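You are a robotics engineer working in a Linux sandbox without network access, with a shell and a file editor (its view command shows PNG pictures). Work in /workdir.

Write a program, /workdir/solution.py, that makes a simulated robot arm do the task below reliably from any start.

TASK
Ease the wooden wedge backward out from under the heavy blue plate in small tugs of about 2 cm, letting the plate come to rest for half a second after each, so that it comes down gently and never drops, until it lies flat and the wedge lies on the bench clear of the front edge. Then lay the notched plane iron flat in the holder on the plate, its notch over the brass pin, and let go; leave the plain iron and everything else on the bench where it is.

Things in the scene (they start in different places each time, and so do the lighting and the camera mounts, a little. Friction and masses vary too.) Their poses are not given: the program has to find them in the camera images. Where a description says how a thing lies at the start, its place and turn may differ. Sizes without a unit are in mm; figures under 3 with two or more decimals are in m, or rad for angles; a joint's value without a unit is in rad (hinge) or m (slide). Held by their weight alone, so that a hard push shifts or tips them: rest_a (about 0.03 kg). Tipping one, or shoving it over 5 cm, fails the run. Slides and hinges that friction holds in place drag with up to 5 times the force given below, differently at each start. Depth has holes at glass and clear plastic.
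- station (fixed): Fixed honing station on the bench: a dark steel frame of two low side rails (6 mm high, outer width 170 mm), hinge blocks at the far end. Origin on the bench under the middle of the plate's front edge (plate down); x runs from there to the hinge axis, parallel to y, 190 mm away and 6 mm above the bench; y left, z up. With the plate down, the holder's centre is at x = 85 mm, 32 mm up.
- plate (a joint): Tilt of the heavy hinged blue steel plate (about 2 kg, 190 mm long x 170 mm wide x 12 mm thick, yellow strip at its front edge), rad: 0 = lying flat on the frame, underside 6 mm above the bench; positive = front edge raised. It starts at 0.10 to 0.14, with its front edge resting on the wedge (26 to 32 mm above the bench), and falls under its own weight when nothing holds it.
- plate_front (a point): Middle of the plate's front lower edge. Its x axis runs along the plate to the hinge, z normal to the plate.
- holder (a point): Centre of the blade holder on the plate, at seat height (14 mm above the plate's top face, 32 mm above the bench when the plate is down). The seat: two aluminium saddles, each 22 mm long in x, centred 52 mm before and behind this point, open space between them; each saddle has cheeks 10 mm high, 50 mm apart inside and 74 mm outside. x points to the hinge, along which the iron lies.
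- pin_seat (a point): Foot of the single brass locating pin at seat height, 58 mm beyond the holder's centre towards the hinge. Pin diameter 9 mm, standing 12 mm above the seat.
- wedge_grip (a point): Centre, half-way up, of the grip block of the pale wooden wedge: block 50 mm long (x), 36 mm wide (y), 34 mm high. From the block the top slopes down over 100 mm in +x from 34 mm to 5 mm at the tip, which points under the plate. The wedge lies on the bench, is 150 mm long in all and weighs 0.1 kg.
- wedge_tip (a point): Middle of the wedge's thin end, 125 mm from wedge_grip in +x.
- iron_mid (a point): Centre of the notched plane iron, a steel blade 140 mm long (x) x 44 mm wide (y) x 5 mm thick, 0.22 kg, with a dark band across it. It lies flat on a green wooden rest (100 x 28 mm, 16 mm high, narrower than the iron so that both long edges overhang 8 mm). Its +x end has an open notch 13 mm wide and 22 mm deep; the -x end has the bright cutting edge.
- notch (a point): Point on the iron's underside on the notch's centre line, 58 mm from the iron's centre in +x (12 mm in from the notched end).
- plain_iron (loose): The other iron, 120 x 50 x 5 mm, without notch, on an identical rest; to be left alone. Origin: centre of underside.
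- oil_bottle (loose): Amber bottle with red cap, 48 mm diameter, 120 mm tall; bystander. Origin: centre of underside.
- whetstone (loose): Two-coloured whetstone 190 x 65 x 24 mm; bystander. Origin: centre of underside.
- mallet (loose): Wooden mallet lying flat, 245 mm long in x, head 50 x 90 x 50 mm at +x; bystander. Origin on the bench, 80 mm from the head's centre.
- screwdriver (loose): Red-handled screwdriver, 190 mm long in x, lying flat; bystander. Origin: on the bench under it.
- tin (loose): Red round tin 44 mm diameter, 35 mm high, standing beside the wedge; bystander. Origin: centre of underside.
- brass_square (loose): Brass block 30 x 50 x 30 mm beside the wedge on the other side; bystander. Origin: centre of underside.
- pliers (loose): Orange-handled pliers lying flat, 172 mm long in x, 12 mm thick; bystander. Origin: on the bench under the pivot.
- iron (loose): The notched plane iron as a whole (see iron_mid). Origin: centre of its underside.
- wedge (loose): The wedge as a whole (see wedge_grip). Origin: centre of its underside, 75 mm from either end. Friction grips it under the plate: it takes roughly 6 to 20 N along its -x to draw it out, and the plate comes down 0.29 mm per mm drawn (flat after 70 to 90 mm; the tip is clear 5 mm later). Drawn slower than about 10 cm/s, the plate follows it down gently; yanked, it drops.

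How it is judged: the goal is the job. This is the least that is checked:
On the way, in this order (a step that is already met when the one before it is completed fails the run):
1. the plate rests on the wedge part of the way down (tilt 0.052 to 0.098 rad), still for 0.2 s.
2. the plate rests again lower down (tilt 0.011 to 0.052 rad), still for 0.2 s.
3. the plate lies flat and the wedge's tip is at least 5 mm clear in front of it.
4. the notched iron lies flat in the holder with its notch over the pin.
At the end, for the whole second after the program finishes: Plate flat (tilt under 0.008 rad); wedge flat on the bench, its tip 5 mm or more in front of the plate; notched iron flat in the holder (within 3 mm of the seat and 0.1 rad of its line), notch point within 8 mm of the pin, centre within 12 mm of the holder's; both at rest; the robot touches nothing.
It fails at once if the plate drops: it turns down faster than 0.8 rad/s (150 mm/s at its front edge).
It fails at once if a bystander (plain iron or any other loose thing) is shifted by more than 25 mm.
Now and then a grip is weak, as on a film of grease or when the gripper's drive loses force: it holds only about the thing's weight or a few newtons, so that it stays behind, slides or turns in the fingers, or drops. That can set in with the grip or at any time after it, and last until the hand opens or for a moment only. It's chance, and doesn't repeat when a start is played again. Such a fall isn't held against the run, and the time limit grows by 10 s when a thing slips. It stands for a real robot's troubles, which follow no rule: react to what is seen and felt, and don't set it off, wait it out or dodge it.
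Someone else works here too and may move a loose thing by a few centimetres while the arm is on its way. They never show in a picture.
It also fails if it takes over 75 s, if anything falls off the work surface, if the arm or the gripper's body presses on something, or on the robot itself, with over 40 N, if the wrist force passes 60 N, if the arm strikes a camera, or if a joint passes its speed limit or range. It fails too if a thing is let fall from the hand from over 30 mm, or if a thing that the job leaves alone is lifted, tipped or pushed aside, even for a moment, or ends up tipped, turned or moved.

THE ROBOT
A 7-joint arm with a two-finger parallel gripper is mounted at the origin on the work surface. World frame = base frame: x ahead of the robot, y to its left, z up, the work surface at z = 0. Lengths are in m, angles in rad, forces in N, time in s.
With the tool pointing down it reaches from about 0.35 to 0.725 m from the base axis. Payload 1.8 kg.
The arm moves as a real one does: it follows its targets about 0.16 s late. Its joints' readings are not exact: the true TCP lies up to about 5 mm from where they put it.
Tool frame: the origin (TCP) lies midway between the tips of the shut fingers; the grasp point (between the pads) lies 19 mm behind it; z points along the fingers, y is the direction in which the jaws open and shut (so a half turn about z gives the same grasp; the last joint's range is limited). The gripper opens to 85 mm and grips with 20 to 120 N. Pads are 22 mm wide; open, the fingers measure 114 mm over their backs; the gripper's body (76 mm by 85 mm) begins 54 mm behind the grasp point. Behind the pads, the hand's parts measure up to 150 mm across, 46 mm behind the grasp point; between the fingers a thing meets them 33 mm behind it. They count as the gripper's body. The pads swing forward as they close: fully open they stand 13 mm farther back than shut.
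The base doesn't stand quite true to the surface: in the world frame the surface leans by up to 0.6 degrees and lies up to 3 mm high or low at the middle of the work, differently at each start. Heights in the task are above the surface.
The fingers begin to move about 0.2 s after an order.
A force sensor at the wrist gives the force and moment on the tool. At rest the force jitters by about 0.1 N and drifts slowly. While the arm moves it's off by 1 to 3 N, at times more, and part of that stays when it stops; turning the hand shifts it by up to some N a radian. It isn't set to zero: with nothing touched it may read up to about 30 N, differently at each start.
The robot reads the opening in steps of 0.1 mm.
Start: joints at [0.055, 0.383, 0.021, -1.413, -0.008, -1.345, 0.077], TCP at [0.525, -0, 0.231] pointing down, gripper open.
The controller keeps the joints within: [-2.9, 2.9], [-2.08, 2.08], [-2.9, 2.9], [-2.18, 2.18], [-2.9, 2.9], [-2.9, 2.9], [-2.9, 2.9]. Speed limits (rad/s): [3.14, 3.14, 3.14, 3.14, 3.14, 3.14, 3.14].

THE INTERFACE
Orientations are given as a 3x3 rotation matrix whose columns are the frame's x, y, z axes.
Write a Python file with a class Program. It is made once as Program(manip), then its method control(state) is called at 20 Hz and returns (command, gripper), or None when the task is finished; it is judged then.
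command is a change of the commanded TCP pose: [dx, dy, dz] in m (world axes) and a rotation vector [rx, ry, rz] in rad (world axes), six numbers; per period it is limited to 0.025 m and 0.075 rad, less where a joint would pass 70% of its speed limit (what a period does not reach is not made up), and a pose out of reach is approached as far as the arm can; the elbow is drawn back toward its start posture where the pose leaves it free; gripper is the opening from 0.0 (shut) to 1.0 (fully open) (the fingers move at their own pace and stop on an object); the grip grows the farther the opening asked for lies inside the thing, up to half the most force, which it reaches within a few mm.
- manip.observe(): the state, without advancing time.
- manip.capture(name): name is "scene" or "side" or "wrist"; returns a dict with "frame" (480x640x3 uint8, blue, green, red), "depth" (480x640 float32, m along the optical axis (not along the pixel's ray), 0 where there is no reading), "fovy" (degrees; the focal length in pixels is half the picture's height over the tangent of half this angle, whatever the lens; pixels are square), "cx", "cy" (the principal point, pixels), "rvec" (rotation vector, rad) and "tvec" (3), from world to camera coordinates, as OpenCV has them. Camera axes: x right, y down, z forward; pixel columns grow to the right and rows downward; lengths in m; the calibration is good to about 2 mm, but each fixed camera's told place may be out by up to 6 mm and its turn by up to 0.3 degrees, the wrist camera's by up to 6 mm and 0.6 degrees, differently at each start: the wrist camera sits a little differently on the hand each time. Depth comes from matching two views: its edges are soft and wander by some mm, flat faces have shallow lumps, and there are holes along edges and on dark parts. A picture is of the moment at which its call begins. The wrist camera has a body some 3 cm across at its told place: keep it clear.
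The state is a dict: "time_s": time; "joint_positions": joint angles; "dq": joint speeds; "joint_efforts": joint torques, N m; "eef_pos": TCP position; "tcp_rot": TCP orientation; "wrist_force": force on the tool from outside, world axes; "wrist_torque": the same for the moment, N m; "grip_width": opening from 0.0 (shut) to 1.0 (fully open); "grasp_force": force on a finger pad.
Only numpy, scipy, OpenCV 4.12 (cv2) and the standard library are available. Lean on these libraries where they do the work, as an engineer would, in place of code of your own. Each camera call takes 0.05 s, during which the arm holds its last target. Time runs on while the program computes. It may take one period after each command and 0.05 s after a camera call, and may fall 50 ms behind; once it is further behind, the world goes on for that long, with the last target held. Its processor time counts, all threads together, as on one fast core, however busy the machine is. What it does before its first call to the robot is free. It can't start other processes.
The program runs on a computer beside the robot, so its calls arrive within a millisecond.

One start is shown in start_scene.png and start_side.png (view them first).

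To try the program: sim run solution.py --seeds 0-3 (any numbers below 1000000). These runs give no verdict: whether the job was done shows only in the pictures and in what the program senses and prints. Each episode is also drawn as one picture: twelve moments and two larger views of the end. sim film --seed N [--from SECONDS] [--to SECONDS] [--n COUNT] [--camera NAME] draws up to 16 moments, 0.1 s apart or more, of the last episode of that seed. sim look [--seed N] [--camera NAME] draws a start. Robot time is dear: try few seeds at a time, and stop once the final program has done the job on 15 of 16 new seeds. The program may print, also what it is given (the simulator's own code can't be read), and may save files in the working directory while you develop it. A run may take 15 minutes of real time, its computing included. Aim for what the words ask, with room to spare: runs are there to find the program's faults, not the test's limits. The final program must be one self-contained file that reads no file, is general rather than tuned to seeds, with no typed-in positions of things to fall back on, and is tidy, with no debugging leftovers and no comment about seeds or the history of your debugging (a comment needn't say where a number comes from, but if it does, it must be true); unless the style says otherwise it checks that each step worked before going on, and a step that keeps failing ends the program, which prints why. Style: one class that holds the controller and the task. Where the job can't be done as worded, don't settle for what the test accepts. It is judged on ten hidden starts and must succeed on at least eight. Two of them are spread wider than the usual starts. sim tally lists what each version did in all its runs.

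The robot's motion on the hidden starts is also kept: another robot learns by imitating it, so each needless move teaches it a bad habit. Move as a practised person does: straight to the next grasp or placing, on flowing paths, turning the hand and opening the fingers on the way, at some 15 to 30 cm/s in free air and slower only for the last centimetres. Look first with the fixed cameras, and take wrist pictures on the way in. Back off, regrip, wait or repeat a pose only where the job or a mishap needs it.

View /workdir/start_scene.png

View /workdir/start_side.png

```bash
cd /workdir; ls -la; sim --help; sim run --help; sim look --help; sim film --help; python3 -V; nproc
```

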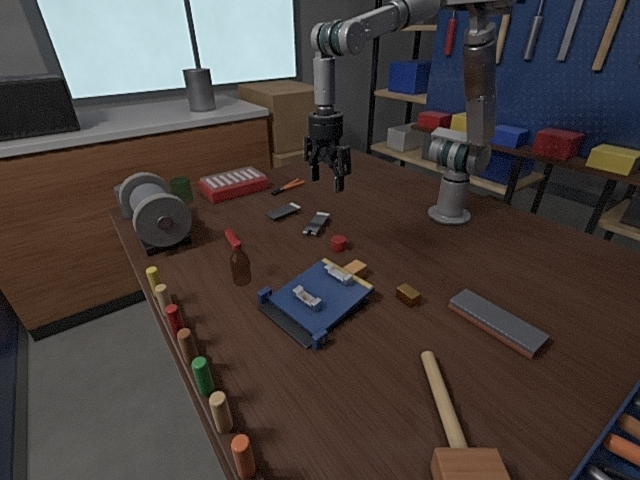

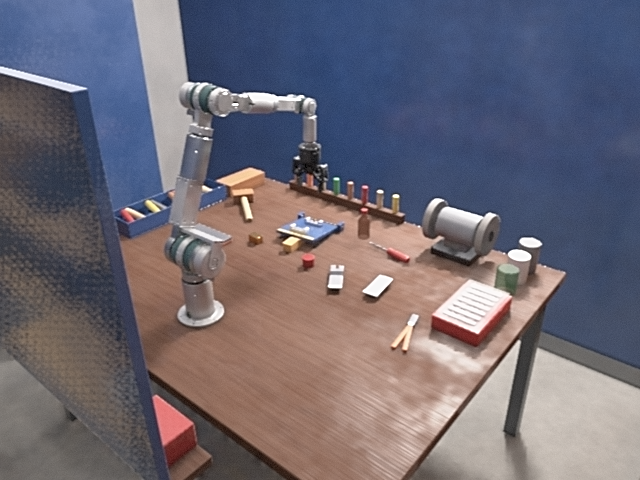

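```text
total 928
drwxr-xr-x  3 agent agent   4096 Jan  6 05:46 .
drwxr-xr-x 23 root  root    4096 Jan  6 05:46 ..
drwxr-xr-x  2 agent agent   4096 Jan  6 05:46 pics
-rw-r--r--  1 agent agent 478303 Jan  1  1970 start_scene.png
-rw-r--r--  1 agent agent 457024 Jan  1  1970 start_side.png
usage: sim [-h] {run,look,film,tally} ...

positional arguments:
  {run,look,film,tally}

options:
  -h, --help            show this help message and exit
usage: sim run [-h] [--seeds SEEDS] [--film] program

positional arguments:
  program

options:
  -h, --help     show this help message and exit
  --seeds SEEDS
  --film
usage: sim look [-h] [--seed SEED] [--camera CAMERA]

options:
  -h, --help       show this help message and exit
  --seed SEED
  --camera CAMERA
usage: sim film [-h] [--seed SEED] [--from START] [--to STOP] [--n N]
                [--camera CAMERA]

options:
  -h, --help       show this help message and exit
  --seed SEED
  --from START
  --to STOP
  --n N
  --camera CAMERA
Python 3.13.15
4
```

```bash
cd /workdir; mkdir -p data; cat > probe.py <<'E'
import numpy as np, pickle, time, os
class Program:
    def __init__(s, m): s.m=m
    def control(s, st):
        d={'st':st}
        for n in ('scene','side','wrist'): d[n]=s.m.capture(n)
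        k=len([f for f in os.listdir('data') if f.startswith('p')])
        pickle.dump(d,open(f'data/p{k}.pkl','wb'))
        print(k,{a:np.round(b,4) for a,b in st.items()})
        for n in ('scene','side','wrist'): print(n,{a:b for a,b in d[n].items() if a not in('frame','depth')})
        return None
E
time sim run probe.py --seeds 0-5; ls data pics
```

```text
seed 0: ran (1.45 s)
  peaks (forces smoothed over 0.04 s; joint_speed as a share of its limit): {'wrist_N': 0.29, 'joint_speed': 0.01}
  printed:
    1 {'time_s': np.float64(0.0), 'joint_positions': array([ 0.058 ,  0.3833,  0.026 , -1.4173, -0.0019, -1.3444,  0.0733]), 'dq': array([-0.0029,  0.0004, -0.0007,  0.0004,  0.0103,  0.005 ,  0.0004]), 'joint_efforts': array([ -0.3357, -22.3252,  -0.8239,   7.3845,  -0.4053,  -0.1015,
             0.0513]), 'eef_pos': array([0.5238, 0.0056, 0.2295]), 'tcp_rot': array([[ 0.9999,  0.0096, -0.004 ],
           [ 0.0096, -0.9999,  0.0076],
           [-0.0039, -0.0077, -1.    ]]), 'wrist_force': array([  8.4677,  16.6311, -27.8798]), 'wrist_torque': array([ 0.295 , -0.2184, -0.0427]), 'grasp_force': np.float64(0.0), 'grip_width': np.float64(1.0)}
    scene {'fovy': 69.68177182535898, 'cx': 316.65754928915044, 'cy': 242.9892950228809, 'rvec': array([ 0.72603272,  2.44898334, -1.29075633]), 'tvec': array([ 0.47171356, -0.07506864,  1.19239266])}
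    side {'fovy': 47.94202642651698, 'cx': 326.0950811305978, 'cy': 234.5333818856934, 'rvec': array([ 1.89819128, -0.89205601,  0.54579459]), 'tvec': array([-0.40849112,  0.21081422,  1.63793388])}
    wrist {'fovy': 64.80917638273888, 'cx': 325.62967740474244, 'cy': 233.32104618123, 'rvec': array([-2.07049947,  2.04818681,  0.32501688]), 'tvec': array([0.01315228, 0.46184757, 0.53674208])}
seed 1: ran (1.45 s)
  peaks (forces smoothed over 0.04 s; joint_speed as a share of its limit): {'wrist_N': 0.05, 'joint_speed': 0.0}
  printed:
    3 {'time_s': np.float64(0.0), 'joint_positions': array([ 0.0576,  0.3833,  0.0259, -1.4172,  0.004 , -1.3476,  0.073 ]), 'dq': array([-0.0019, -0.0003,  0.0021,  0.0016,  0.0025,  0.0006,  0.0011]), 'joint_efforts': array([ -0.1985, -21.9831,  -0.6515,   7.4126,  -0.3432,  -0.0655,
             0.0504]), 'eef_pos': array([0.5226, 0.0071, 0.2293]), 'tcp_rot': array([[ 0.9999,  0.0081, -0.0075],
           [ 0.0082, -0.9999,  0.013 ],
           [-0.0074, -0.0131, -0.9999]]), 'wrist_force': array([  2.5751, -15.6009,  -7.1823]), 'wrist_torque': array([-0.0456,  0.0933, -0.2361]), 'grasp_force': np.float64(0.0), 'grip_width': np.float64(1.0)}
    scene {'fovy': 69.68177182535898, 'cx': 316.65754928915044, 'cy': 242.9892950228809, 'rvec': array([ 0.74577115,  2.41287721, -1.30784398]), 'tvec': array([ 0.46314326, -0.08788682,  1.16807265])}
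    side {'fovy': 47.94202642651698, 'cx': 326.0950811305978, 'cy': 234.5333818856934, 'rvec': array([ 1.8939951 , -0.93371988,  0.51839575]), 'tvec': array([-0.39099778,  0.23018365,  1.63864621])}
    wrist {'fovy': 64.80917638273888, 'cx': 325.62967740474244, 'cy': 233.32104618123, 'rvec': array([-2.06949767,  2.04884443,  0.33306042]), 'tvec': array([0.01575498, 0.4595482 , 0.53773138])}
seed 2: ran (1.45 s)
  peaks (forces smoothed over 0.04 s; joint_speed as a share of its limit): {'wrist_N': 0.38, 'joint_speed': 0.03}
  printed:
    2 {'time_s': np.float64(0.0), 'joint_positions': array([ 5.5100e-02,  3.8890e-01,  2.5800e-02, -1.4173e+00, -1.1000e-03,
           -1.3440e+00,  7.6900e-02]), 'dq': array([-0.0092, -0.0008,  0.0005,  0.0001, -0.0292,  0.0015,  0.0002]), 'joint_efforts': array([-3.07000e-01, -1.73937e+01, -1.03560e+00,  7.36060e+00,
           -3.98300e-01, -3.80000e-03, -8.90000e-03]), 'eef_pos': array([0.5239, 0.0042, 0.2266]), 'tcp_rot': array([[ 1.    ,  0.0027, -0.0092],
           [ 0.0028, -1.    ,  0.008 ],
           [-0.0092, -0.008 , -0.9999]]), 'wrist_force': array([ -0.6299,  -6.1537, -23.8581]), 'wrist_torque': array([ 0.4157, -0.0328, -0.0039]), 'grasp_force': np.float64(0.0), 'grip_width': np.float64(1.0)}
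    scene {'fovy': 69.68177182535898, 'cx': 316.65754928915044, 'cy': 242.9892950228809, 'rvec': array([ 0.7601772 ,  2.44162008, -1.32507304]), 'tvec': array([ 0.49156366, -0.09391226,  1.19281808])}
    side {'fovy': 47.94202642651698, 'cx': 326.0950811305978, 'cy': 234.5333818856934, 'rvec': array([ 1.90224455, -0.9097795 ,  0.5521454 ]), 'tvec': array([-0.41224876,  0.2257177 ,  1.64299799])}
    wrist {'fovy': 64.80917638273888, 'cx': 325.62967740474244, 'cy': 233.32104618123, 'rvec': array([-2.0601793 ,  2.05290249,  0.33072685]), 'tvec': array([0.01482574, 0.46088409, 0.53627434])}
seed 3: ran (1.45 s)
  peaks (forces smoothed over 0.04 s; joint_speed as a share of its limit): {'wrist_N': 0.03, 'joint_speed': 0.0}
  printed:
    0 {'time_s': np.float64(0.0), 'joint_positions': array([ 0.0579,  0.3833,  0.0257, -1.4173,  0.0039, -1.3422,  0.0734]), 'dq': array([ 0.0005,  0.0009, -0.0001, -0.0003,  0.0017, -0.0011,  0.0002]), 'joint_efforts': array([-1.87900e-01, -2.24281e+01, -8.96900e-01,  7.31130e+00,
           -3.70000e-01,  4.80000e-03,  6.20000e-02]), 'eef_pos': array([0.5242, 0.0072, 0.2293]), 'tcp_rot': array([[ 1.    ,  0.0078, -0.0022],
           [ 0.0078, -0.9999,  0.0133],
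           [-0.0021, -0.0133, -0.9999]]), 'wrist_force': array([ 7.7728, -0.1837,  0.4281]), 'wrist_torque': array([-0.0054, -0.1062,  0.0045]), 'grasp_force': np.float64(0.0), 'grip_width': np.float64(1.0)}
    scene {'fovy': 69.68177182535898, 'cx': 316.65754928915044, 'cy': 242.9892950228809, 'rvec': array([ 0.7585835 ,  2.44569771, -1.31091488]), 'tvec': array([ 0.48953262, -0.09382414,  1.18276522])}
    side {'fovy': 47.94202642651698, 'cx': 326.0950811305978, 'cy': 234.5333818856934, 'rvec': array([ 1.89019309, -0.89647324,  0.57088169]), 'tvec': array([-0.40140852,  0.20779783,  1.62748213])}
    wrist {'fovy': 64.80917638273888, 'cx': 325.62967740474244, 'cy': 233.32104618123, 'rvec': array([-2.07245625,  2.05232666,  0.3285423 ]), 'tvec': array([0.01620694, 0.46306003, 0.53592374])}
seed 4: ran (1.45 s)
  peaks (forces smoothed over 0.04 s; joint_speed as a share of its limit): {'wrist_N': 0.04, 'joint_speed': 0.0}
  printed:
    5 {'time_s': np.float64(0.0), 'joint_positions': array([ 0.0566,  0.3833,  0.0259, -1.4172,  0.0038, -1.3474,  0.0739]), 'dq': array([-0.0002, -0.0013, -0.0008,  0.0006,  0.0059, -0.0006,  0.    ]), 'joint_efforts': array([-2.39700e-01, -2.21367e+01, -7.06900e-01,  7.35530e+00,
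           -3.89400e-01, -1.56000e-02, -2.23000e-02]), 'eef_pos': array([0.5227, 0.0065, 0.2293]), 'tcp_rot': array([[ 1.    ,  0.0062, -0.0073],
           [ 0.0062, -0.9999,  0.0129],
           [-0.0072, -0.0129, -0.9999]]), 'wrist_force': array([-19.1717,  -1.4648,  -5.8789]), 'wrist_torque': array([ 0.0026,  0.5229, -0.0988]), 'grasp_force': np.float64(0.0), 'grip_width': np.float64(1.0)}
    scene {'fovy': 69.68177182535898, 'cx': 316.65754928915044, 'cy': 242.9892950228809, 'rvec': array([ 0.76599468,  2.40108328, -1.32902002]), 'tvec': array([ 0.44985889, -0.07759304,  1.21630862])}
    side {'fovy': 47.94202642651698, 'cx': 326.0950811305978, 'cy': 234.5333818856934, 'rvec': array([ 1.92203406, -0.88882214,  0.5214717 ]), 'tvec': array([-0.39811111,  0.2170387 ,  1.66019859])}
    wrist {'fovy': 64.80917638273888, 'cx': 325.62967740474244, 'cy': 233.32104618123, 'rvec': array([-2.06758329,  2.05114725,  0.3331873 ]), 'tvec': array([0.01622644, 0.45963955, 0.53767963])}
seed 5: ran (1.45 s)
  peaks (forces smoothed over 0.04 s; joint_speed as a share of its limit): {'wrist_N': 0.31, 'joint_speed': 0.01}
  printed:
    4 {'time_s': np.float64(0.0), 'joint_positions': array([ 0.0579,  0.3833,  0.0259, -1.4173,  0.0038, -1.3447,  0.0757]), 'dq': array([-0.0018, -0.0018,  0.0024, -0.    ,  0.0373, -0.0013, -0.0014]), 'joint_efforts': array([-5.32700e-01, -2.21931e+01, -8.07200e-01,  7.30970e+00,
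           -4.31400e-01, -4.10000e-03,  7.39000e-02]), 'eef_pos': array([0.5235, 0.0072, 0.2293]), 'tcp_rot': array([[ 1.    ,  0.0057, -0.0047],
           [ 0.0058, -0.9999,  0.0131],
           [-0.0046, -0.0131, -0.9999]]), 'wrist_force': array([  3.9539, -19.6154,  -3.7818]), 'wrist_torque': array([-1.3242, -0.3283,  0.3339]), 'grasp_force': np.float64(0.0), 'grip_width': np.float64(1.0)}
    scene {'fovy': 69.68177182535898, 'cx': 316.65754928915044, 'cy': 242.9892950228809, 'rvec': array([ 0.6822243 ,  2.44683085, -1.30871437]), 'tvec': array([ 0.50183162, -0.05151404,  1.17161158])}
    side {'fovy': 47.94202642651698, 'cx': 326.0950811305978, 'cy': 234.5333818856934, 'rvec': array([ 1.86785607, -0.92756317,  0.52659874]), 'tvec': array([-0.38630771,  0.24833037,  1.64837859])}
    wrist {'fovy': 64.80917638273888, 'cx': 325.62967740474244, 'cy': 233.32104618123, 'rvec': array([-2.06954899,  2.0534169 ,  0.3324869 ]), 'tvec': array([0.01813739, 0.46136161, 0.53672407])}
6 run
data:
p0.pkl
p1.pkl
p2.pkl
p3.pkl
p4.pkl
p5.pkl

pics:

real	0m14.262s
user	0m0.054s
sys	0m0.000s
```

```bash
cd /workdir; cat > v.py <<'E'
import numpy as np, pickle, cv2
def cloud(c):
    f=240/np.tan(np.radians(c['fovy'])/2); R=cv2.Rodrigues(np.array(c['rvec']))[0]; t=np.array(c['tvec'])
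    v,u=np.mgrid[:480,:640]; d=c['depth']
    P=np.stack([(u-c['cx'])/f*d,(v-c['cy'])/f*d,d],-1)
    return (P-t)@R, -R.T@t
def ortho(c,z,x0=.25,x1=.9,y0=-.45,y1=.45,res=.001):
    f=240/np.tan(np.radians(c['fovy'])/2); R=cv2.Rodrigues(np.array(c['rvec']))[0]; t=np.array(c['tvec'])
    X,Y=np.meshgrid(np.arange(x1,x0,-res),np.arange(y1,y0,-res),indexing='ij')
    P=np.stack([X,Y,X*0+z],-1)@R.T+t
    return cv2.remap(c['frame'],(P[...,0]/P[...,2]*f+c['cx']).astype('f4'),(P[...,1]/P[...,2]*f+c['cy']).astype('f4'),cv2.INTER_CUBIC)
if __name__=='__main__':
    D=[pickle.load(open(f'data/p{k}.pkl','rb')) for k in range(6)]
    g=lambda L:np.vstack([np.hstack(L[:3]),np.hstack(L[3:])])
    cv2.imwrite('a.png',g([d['wrist']['frame'] for d in D]))
    cv2.imwrite('b.png',g([ortho(d['scene'],.02,res=.0014) for d in D]))
    cv2.imwrite('c.png',g([ortho(d['side'],.02,res=.0014) for d in D]))
    L=[];M=[]
    for n in('scene','side','wrist'):
        P,o=cloud(D[0][n]);print(n,o)
        h=cv2.applyColorMap(np.clip((P[...,2]+.01)/.07*255,0,255).astype('u1'),cv2.COLORMAP_JET);h[D[0][n]['depth']==0]=0
        L.append(D[0][n]['frame']);M.append(h)
    cv2.imwrite('d.png',g(L+M))
    for d in D:
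        P,o=cloud(d['wrist']);R=cv2.Rodrigues(np.array(d['wrist']['rvec']))[0];T=d['st']['tcp_rot']
        print(T.T@(o-d['st']['eef_pos']),(T.T@R.T).round(3).tolist())
E
python3 v.py
```

View /workdir/a.png

View /workdir/b.png

View /workdir/c.png

View /workdir/d.png

```text
scene [0.9782729  0.58746966 0.5875715 ]
side [-0.81727468 -1.14782407  0.93143374]
wrist [0.60225997 0.01601295 0.3727305 ]
[ 0.07780424 -0.0101188  -0.14346012] [[-0.0, -0.955, -0.298], [1.0, -0.0, 0.0], [-0.0, -0.298, 0.955]]
[ 0.07780184 -0.0104207  -0.14340385] [[-0.0, -0.955, -0.298], [1.0, 0.0, -0.001], [0.001, -0.298, 0.955]]
[ 0.07781153 -0.00996677 -0.14342239] [[-0.0, -0.955, -0.298], [1.0, -0.0, -0.0], [-0.0, -0.298, 0.955]]
[ 0.07781232 -0.01005647 -0.14347882] [[-0.0, -0.955, -0.298], [1.0, -0.0, 0.0], [-0.0, -0.298, 0.955]]
[ 0.07779977 -0.01047666 -0.1434033 ] [[-0.0, -0.955, -0.298], [1.0, 0.0, -0.001], [0.001, -0.298, 0.955]]
[ 0.07780124 -0.01006214 -0.14346195] [[-0.0, -0.955, -0.298], [1.0, -0.0, 0.0], [-0.0, -0.298, 0.955]]
```

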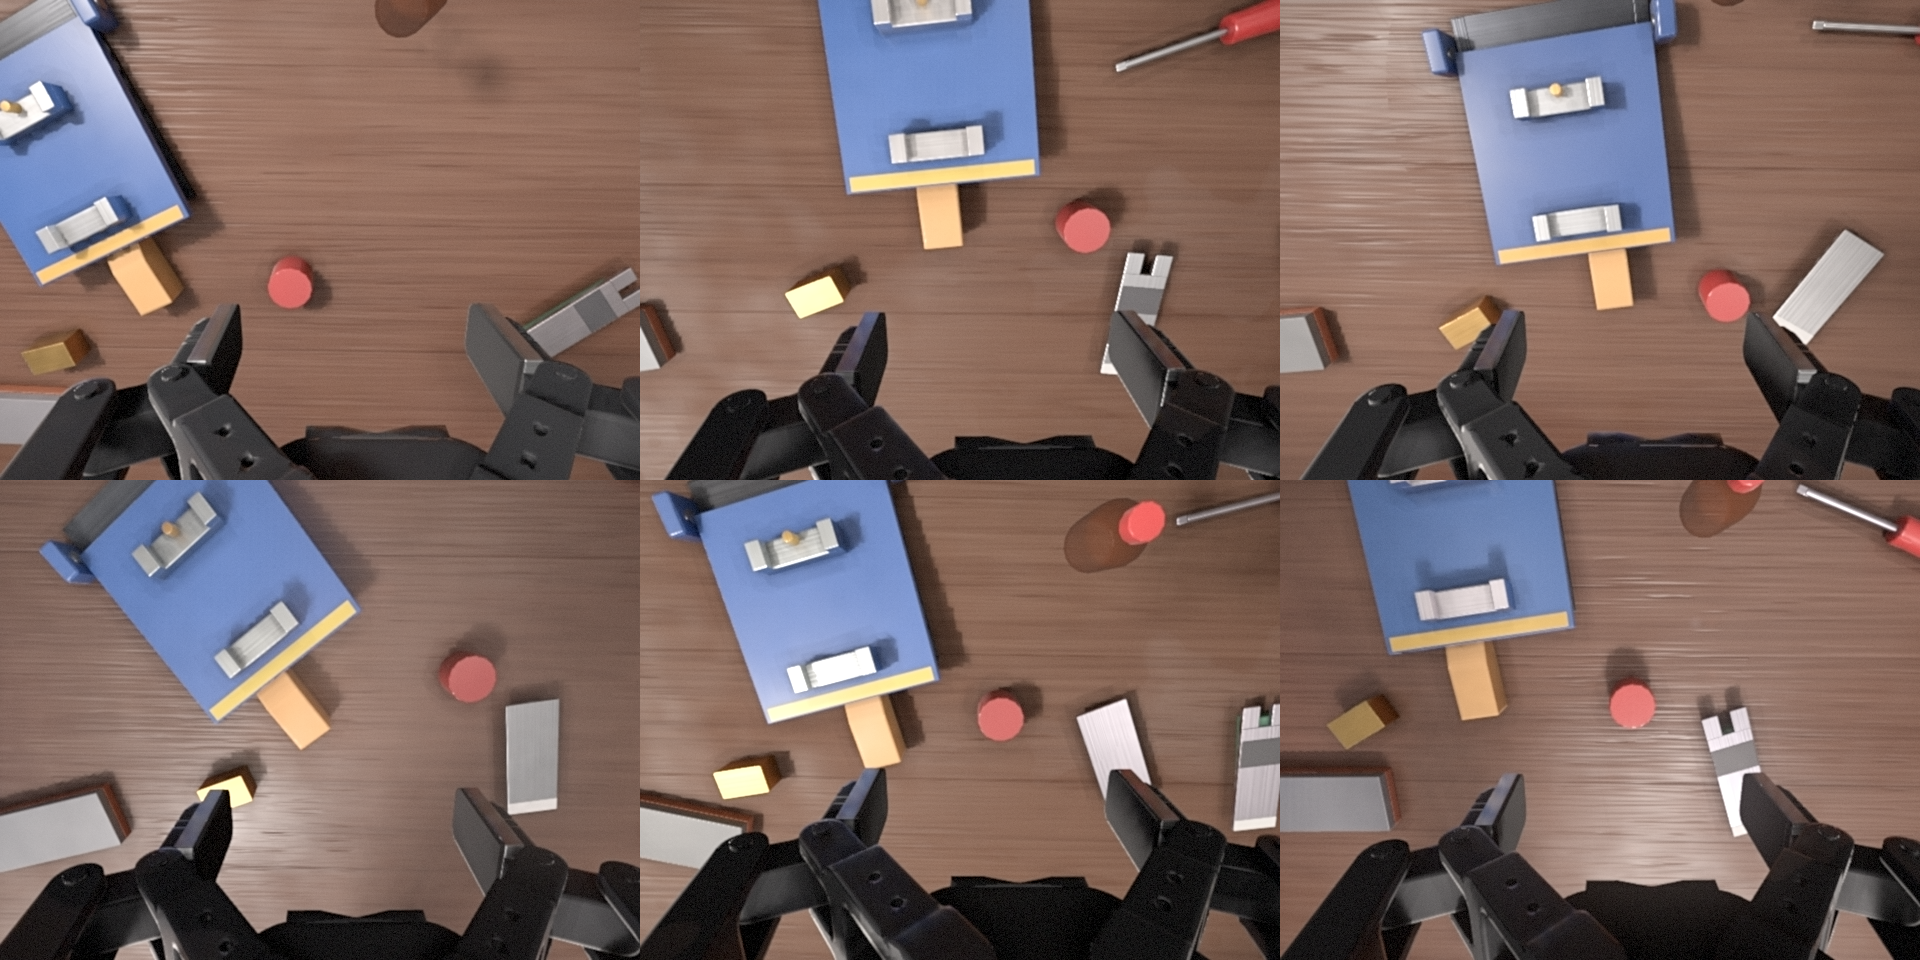

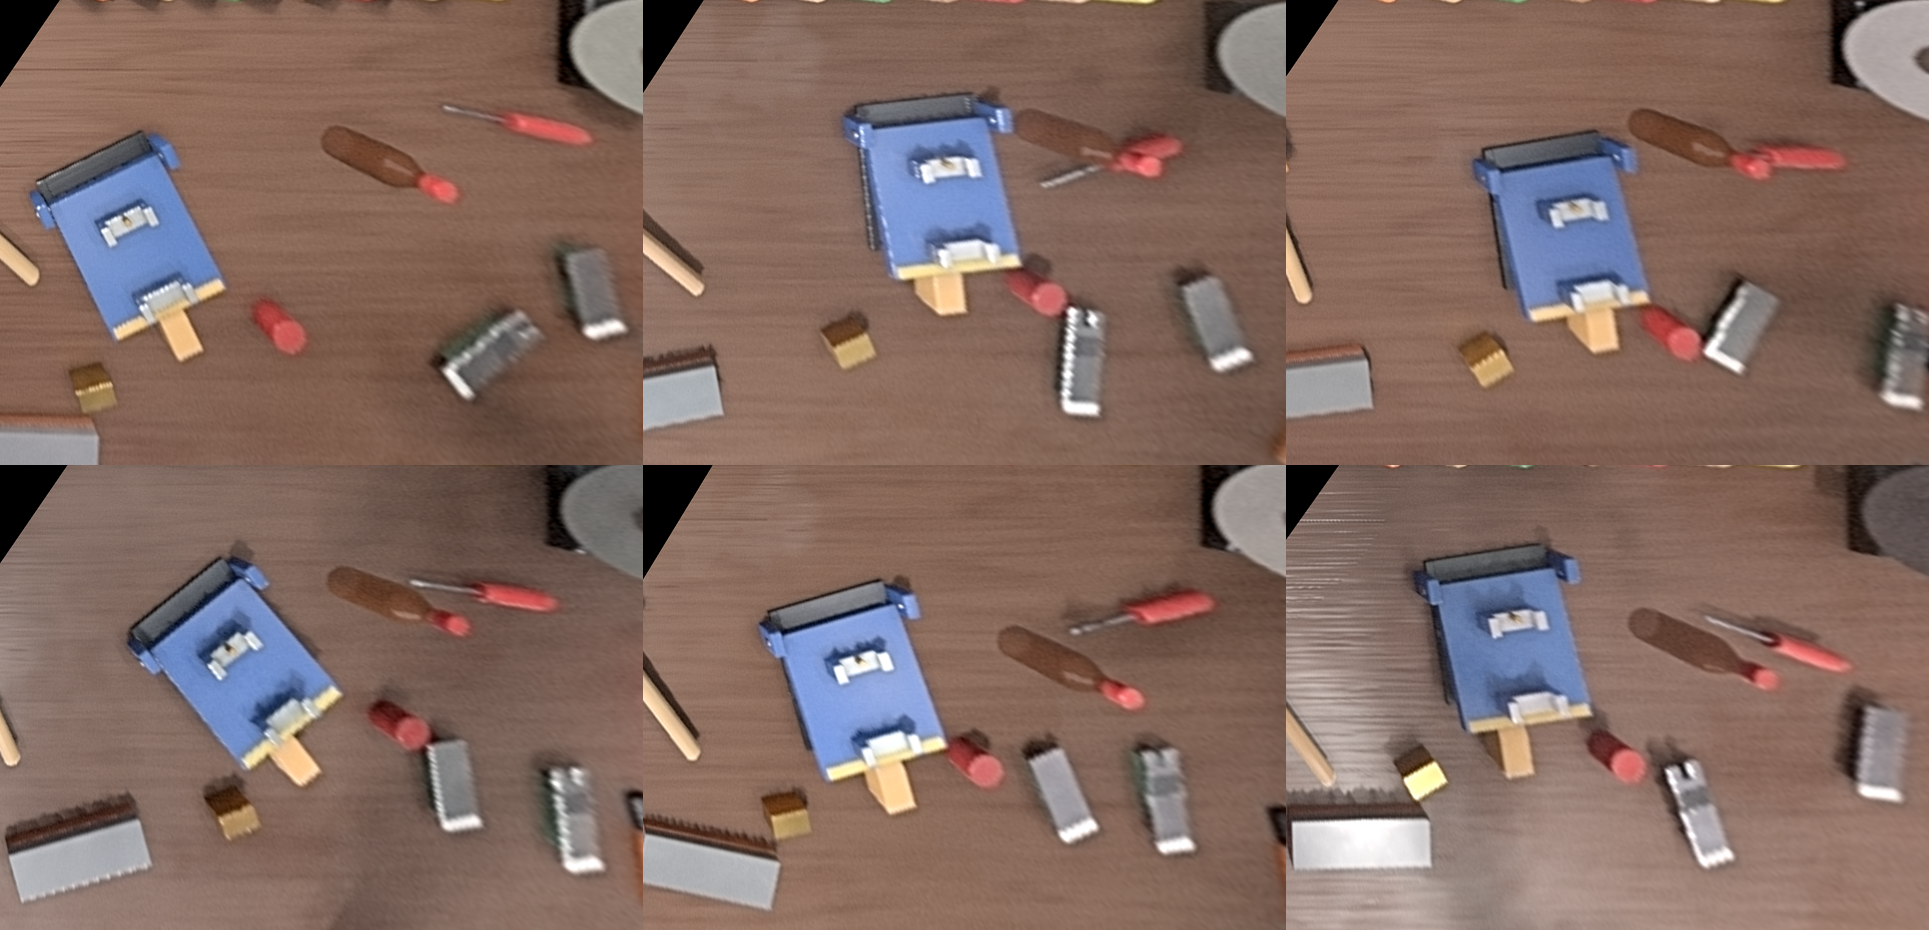

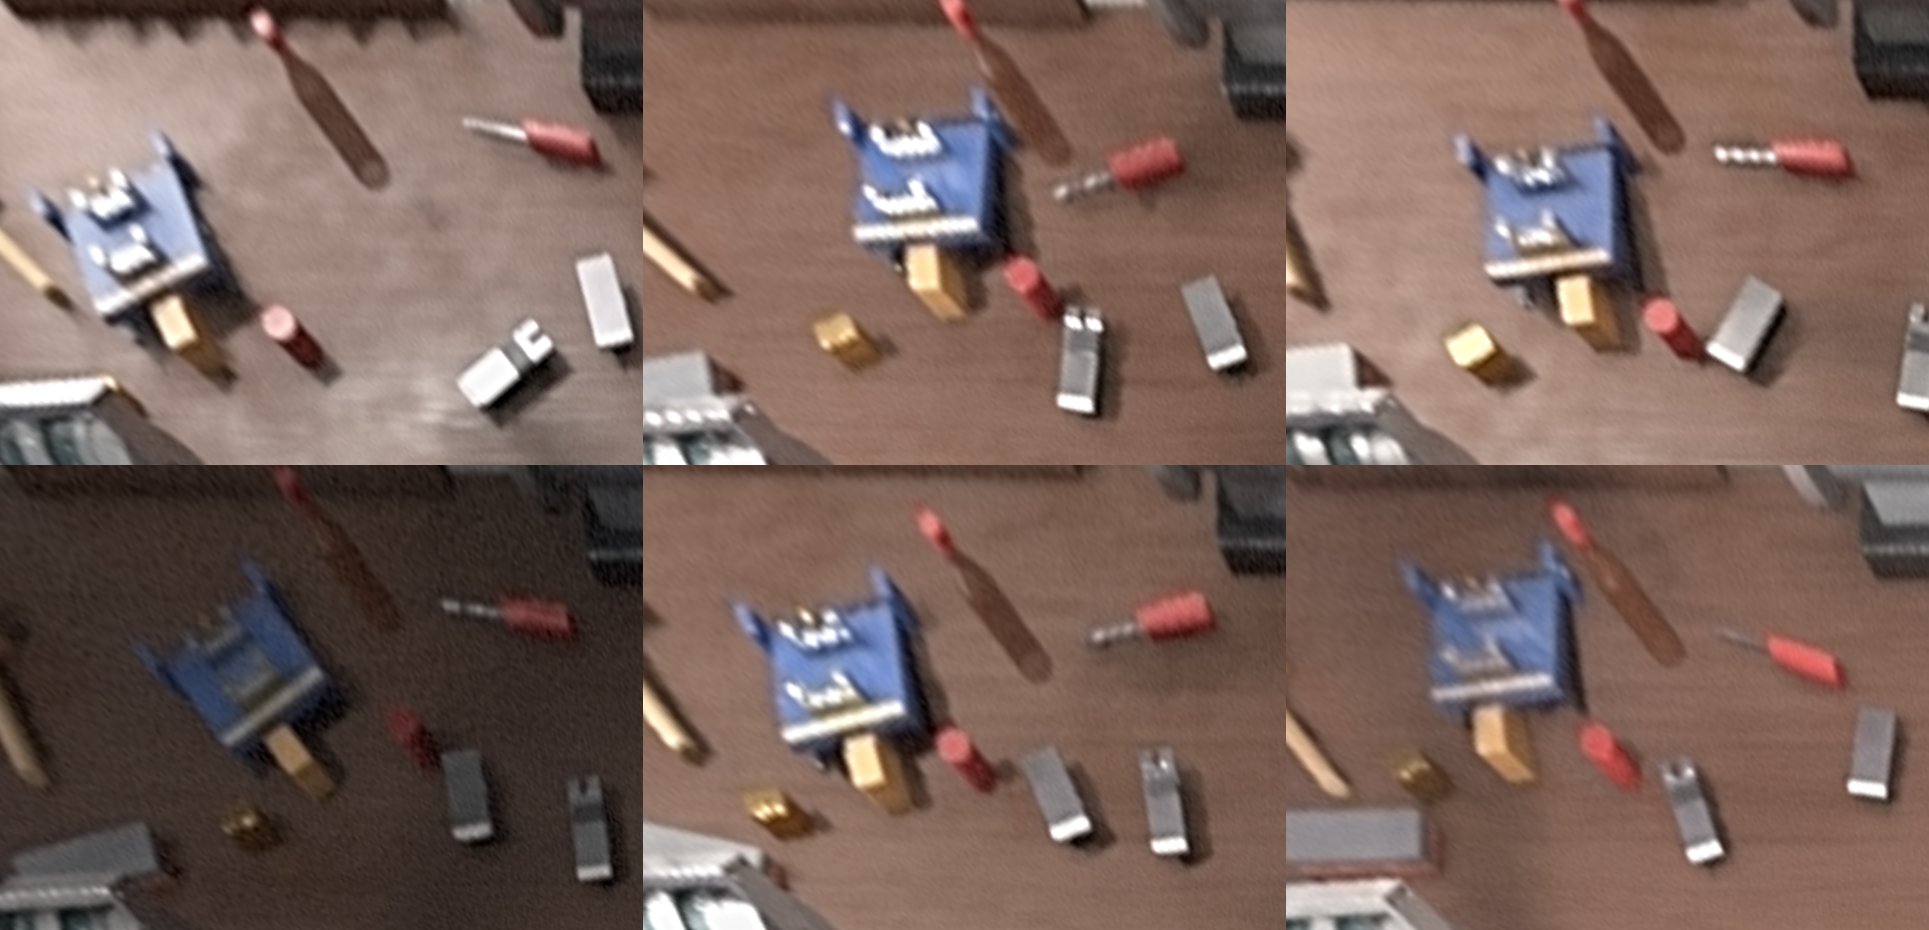

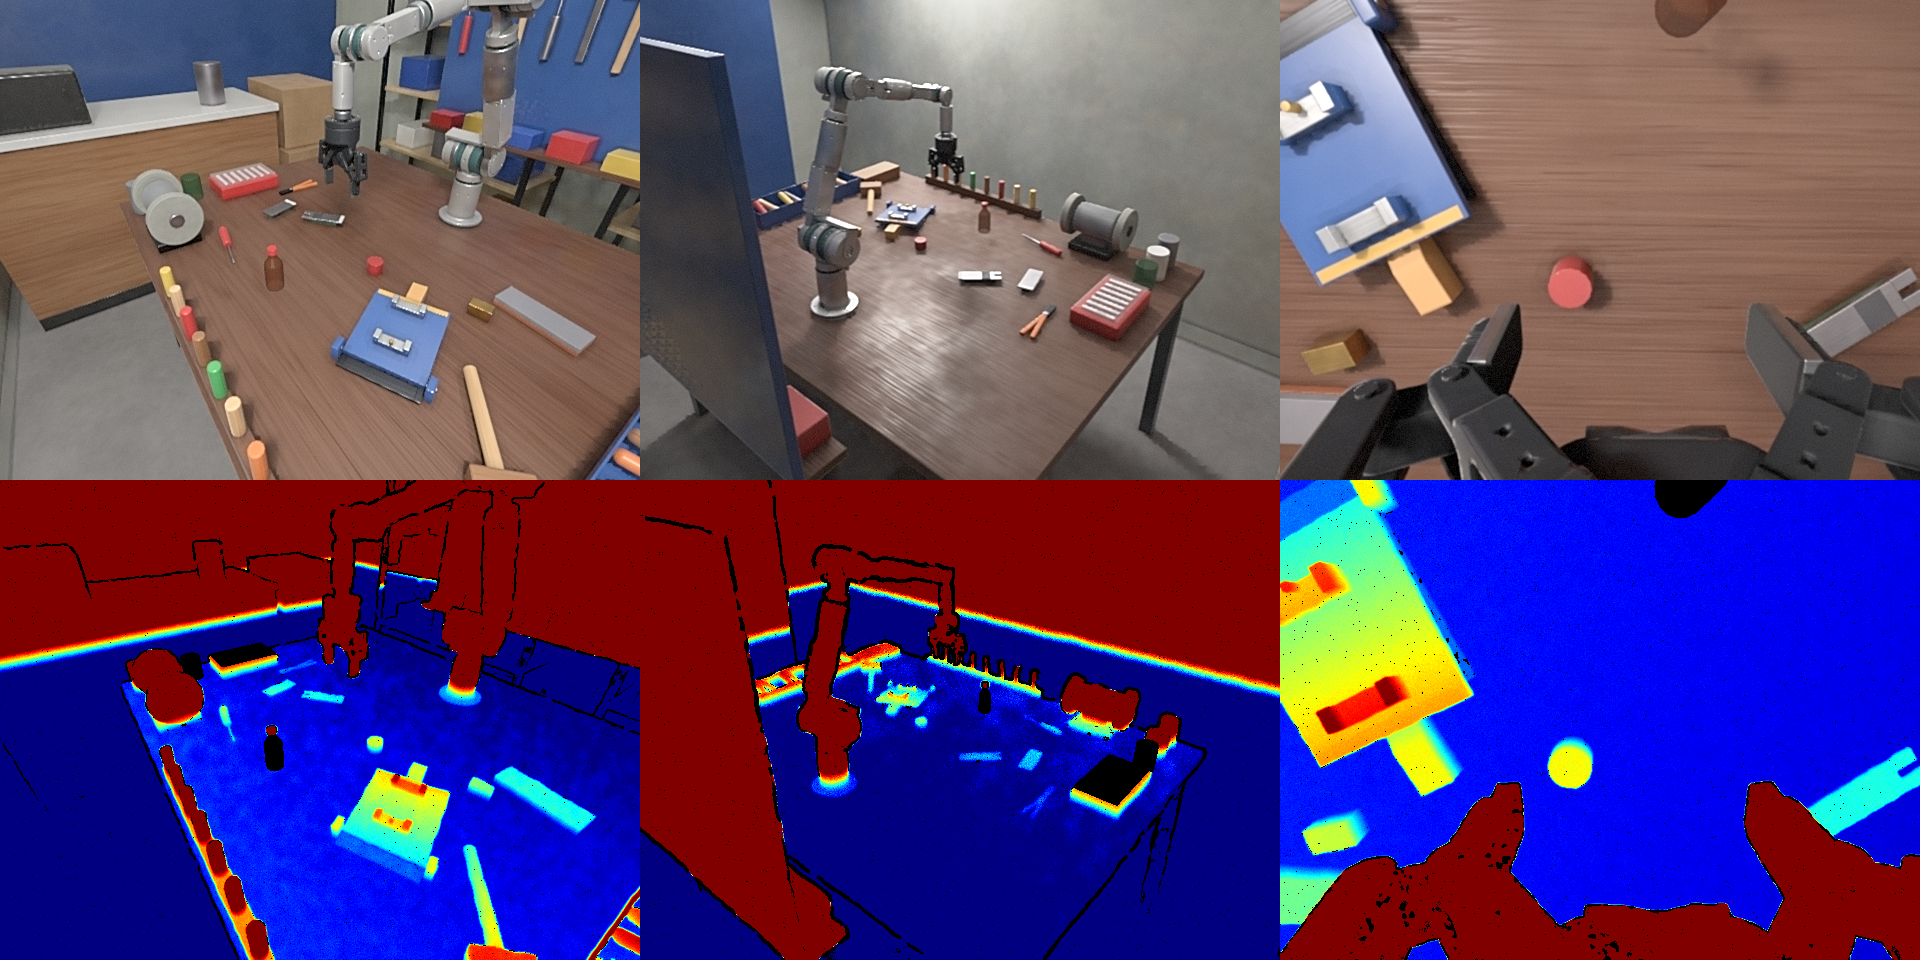

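```bash
cd /workdir; python3 -c "import matplotlib; print(matplotlib.__version__)"; cat > v2.py <<'E'
from v import *
D=[pickle.load(open(f'data/p{k}.pkl','rb')) for k in range(6)]
rows=[]
for d in D:
    c=d['wrist'];P,o=cloud(c);Q=(P-d['st']['eef_pos'])@d['st']['tcp_rot']
    m=(c['depth']>0)&(c['depth']<.2)
    q=Q[m]*1000
    ims=[]
    for a,b,sel,ra,rb in((1,2,q[:,2]>-70,(-75,75),(-70,5)),(0,2,(q[:,1]>0),(-30,30),(-70,5)),(0,2,(q[:,1]<0),(-30,30),(-70,5))):
        s=4;im=np.full(((rb[1]-rb[0])*s,(ra[1]-ra[0])*s,3),255,'u1')
        im[::10*s]=200;im[:,(-ra[0]%10)*s::10*s]=200;im[:,-ra[0]*s]=(0,0,255)
        u=((q[sel,a]-ra[0])*s).astype(int);v=((q[sel,b]-rb[0])*s).astype(int);k=(u>=0)&(u<im.shape[1])&(v>=0)&(v<im.shape[0]);im[v[k],u[k]]=0
        ims.append(im)
    fr=(255*(c['frame']/255)**.6).astype('u1')
    ims+= [cv2.resize(fr[280:380,160:260],None,fx=3,fy=3),cv2.resize(fr[280:380,445:545],None,fx=3,fy=3)]
    rows.append(np.hstack(ims))
    for n in('scene','side','wrist'):
        P,o=cloud(d[n]);m=(d[n]['depth']>0)&(abs(P[...,2])<.02)&(P[...,0]>.25)&(P[...,0]<.85)&(abs(P[...,1])<.45)
        p=P[m];A=np.c_[p[:,0]-.55,p[:,1],np.ones(len(p))];k=np.ones(len(p),bool)
        for t in(.01,.005,.004,.004):
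            w=np.linalg.lstsq(A[k],p[k,2],rcond=None)[0];r=p[:,2]-A@w;k=abs(r)<t
        print(n,(w*1000).round(1),(r[k].std()*1000).round(2),end=' | ')
    print()
cv2.imwrite('a.png',np.vstack(rows))
E
python3 v2.py
```

View /workdir/a.png

```text
scene [10.5  0.3 -2.5] 1.32 | side [ 9.5  0.8 -8.9] 2.09 | wrist [ 2.   5.7 -1.3] 0.81 | 
scene [-5.   8.3  7.5] 1.29 | side [-1.   8.2  0.5] 2.09 | wrist [-7.2 12.1  2.2] 0.8 | 
scene [ 1.8 11.3 -4.9] 1.31 | side [8.1 9.1 6.5] 2.11 | wrist [-2.9  0.2 -3. ] 0.81 | 
scene [-8.1  1.2 -5.1] 1.25 | side [-11.2  -0.6  -7.3] 2.1 | wrist [-16.    0.1  -2.2] 0.81 | 
scene [-3.4  5.9  3.1] 1.3 | side [ 2.5 13.   6. ] 2.13 | wrist [-4.9  5.9 -5.8] 0.83 | 
scene [-9.3 -1.7  5.8] 1.3 | side [-8.   1.8 -2.6] 2.1 | wrist [-13.9  -1.4  -5.1] 0.81 | 
Traceback (most recent call last):
  File "<string>", line 1, in <module>
    import matplotlib; print(matplotlib.__version__)
    ^^^^^^^^^^^^^^^^^
ModuleNotFoundError: No module named 'matplotlib'
```

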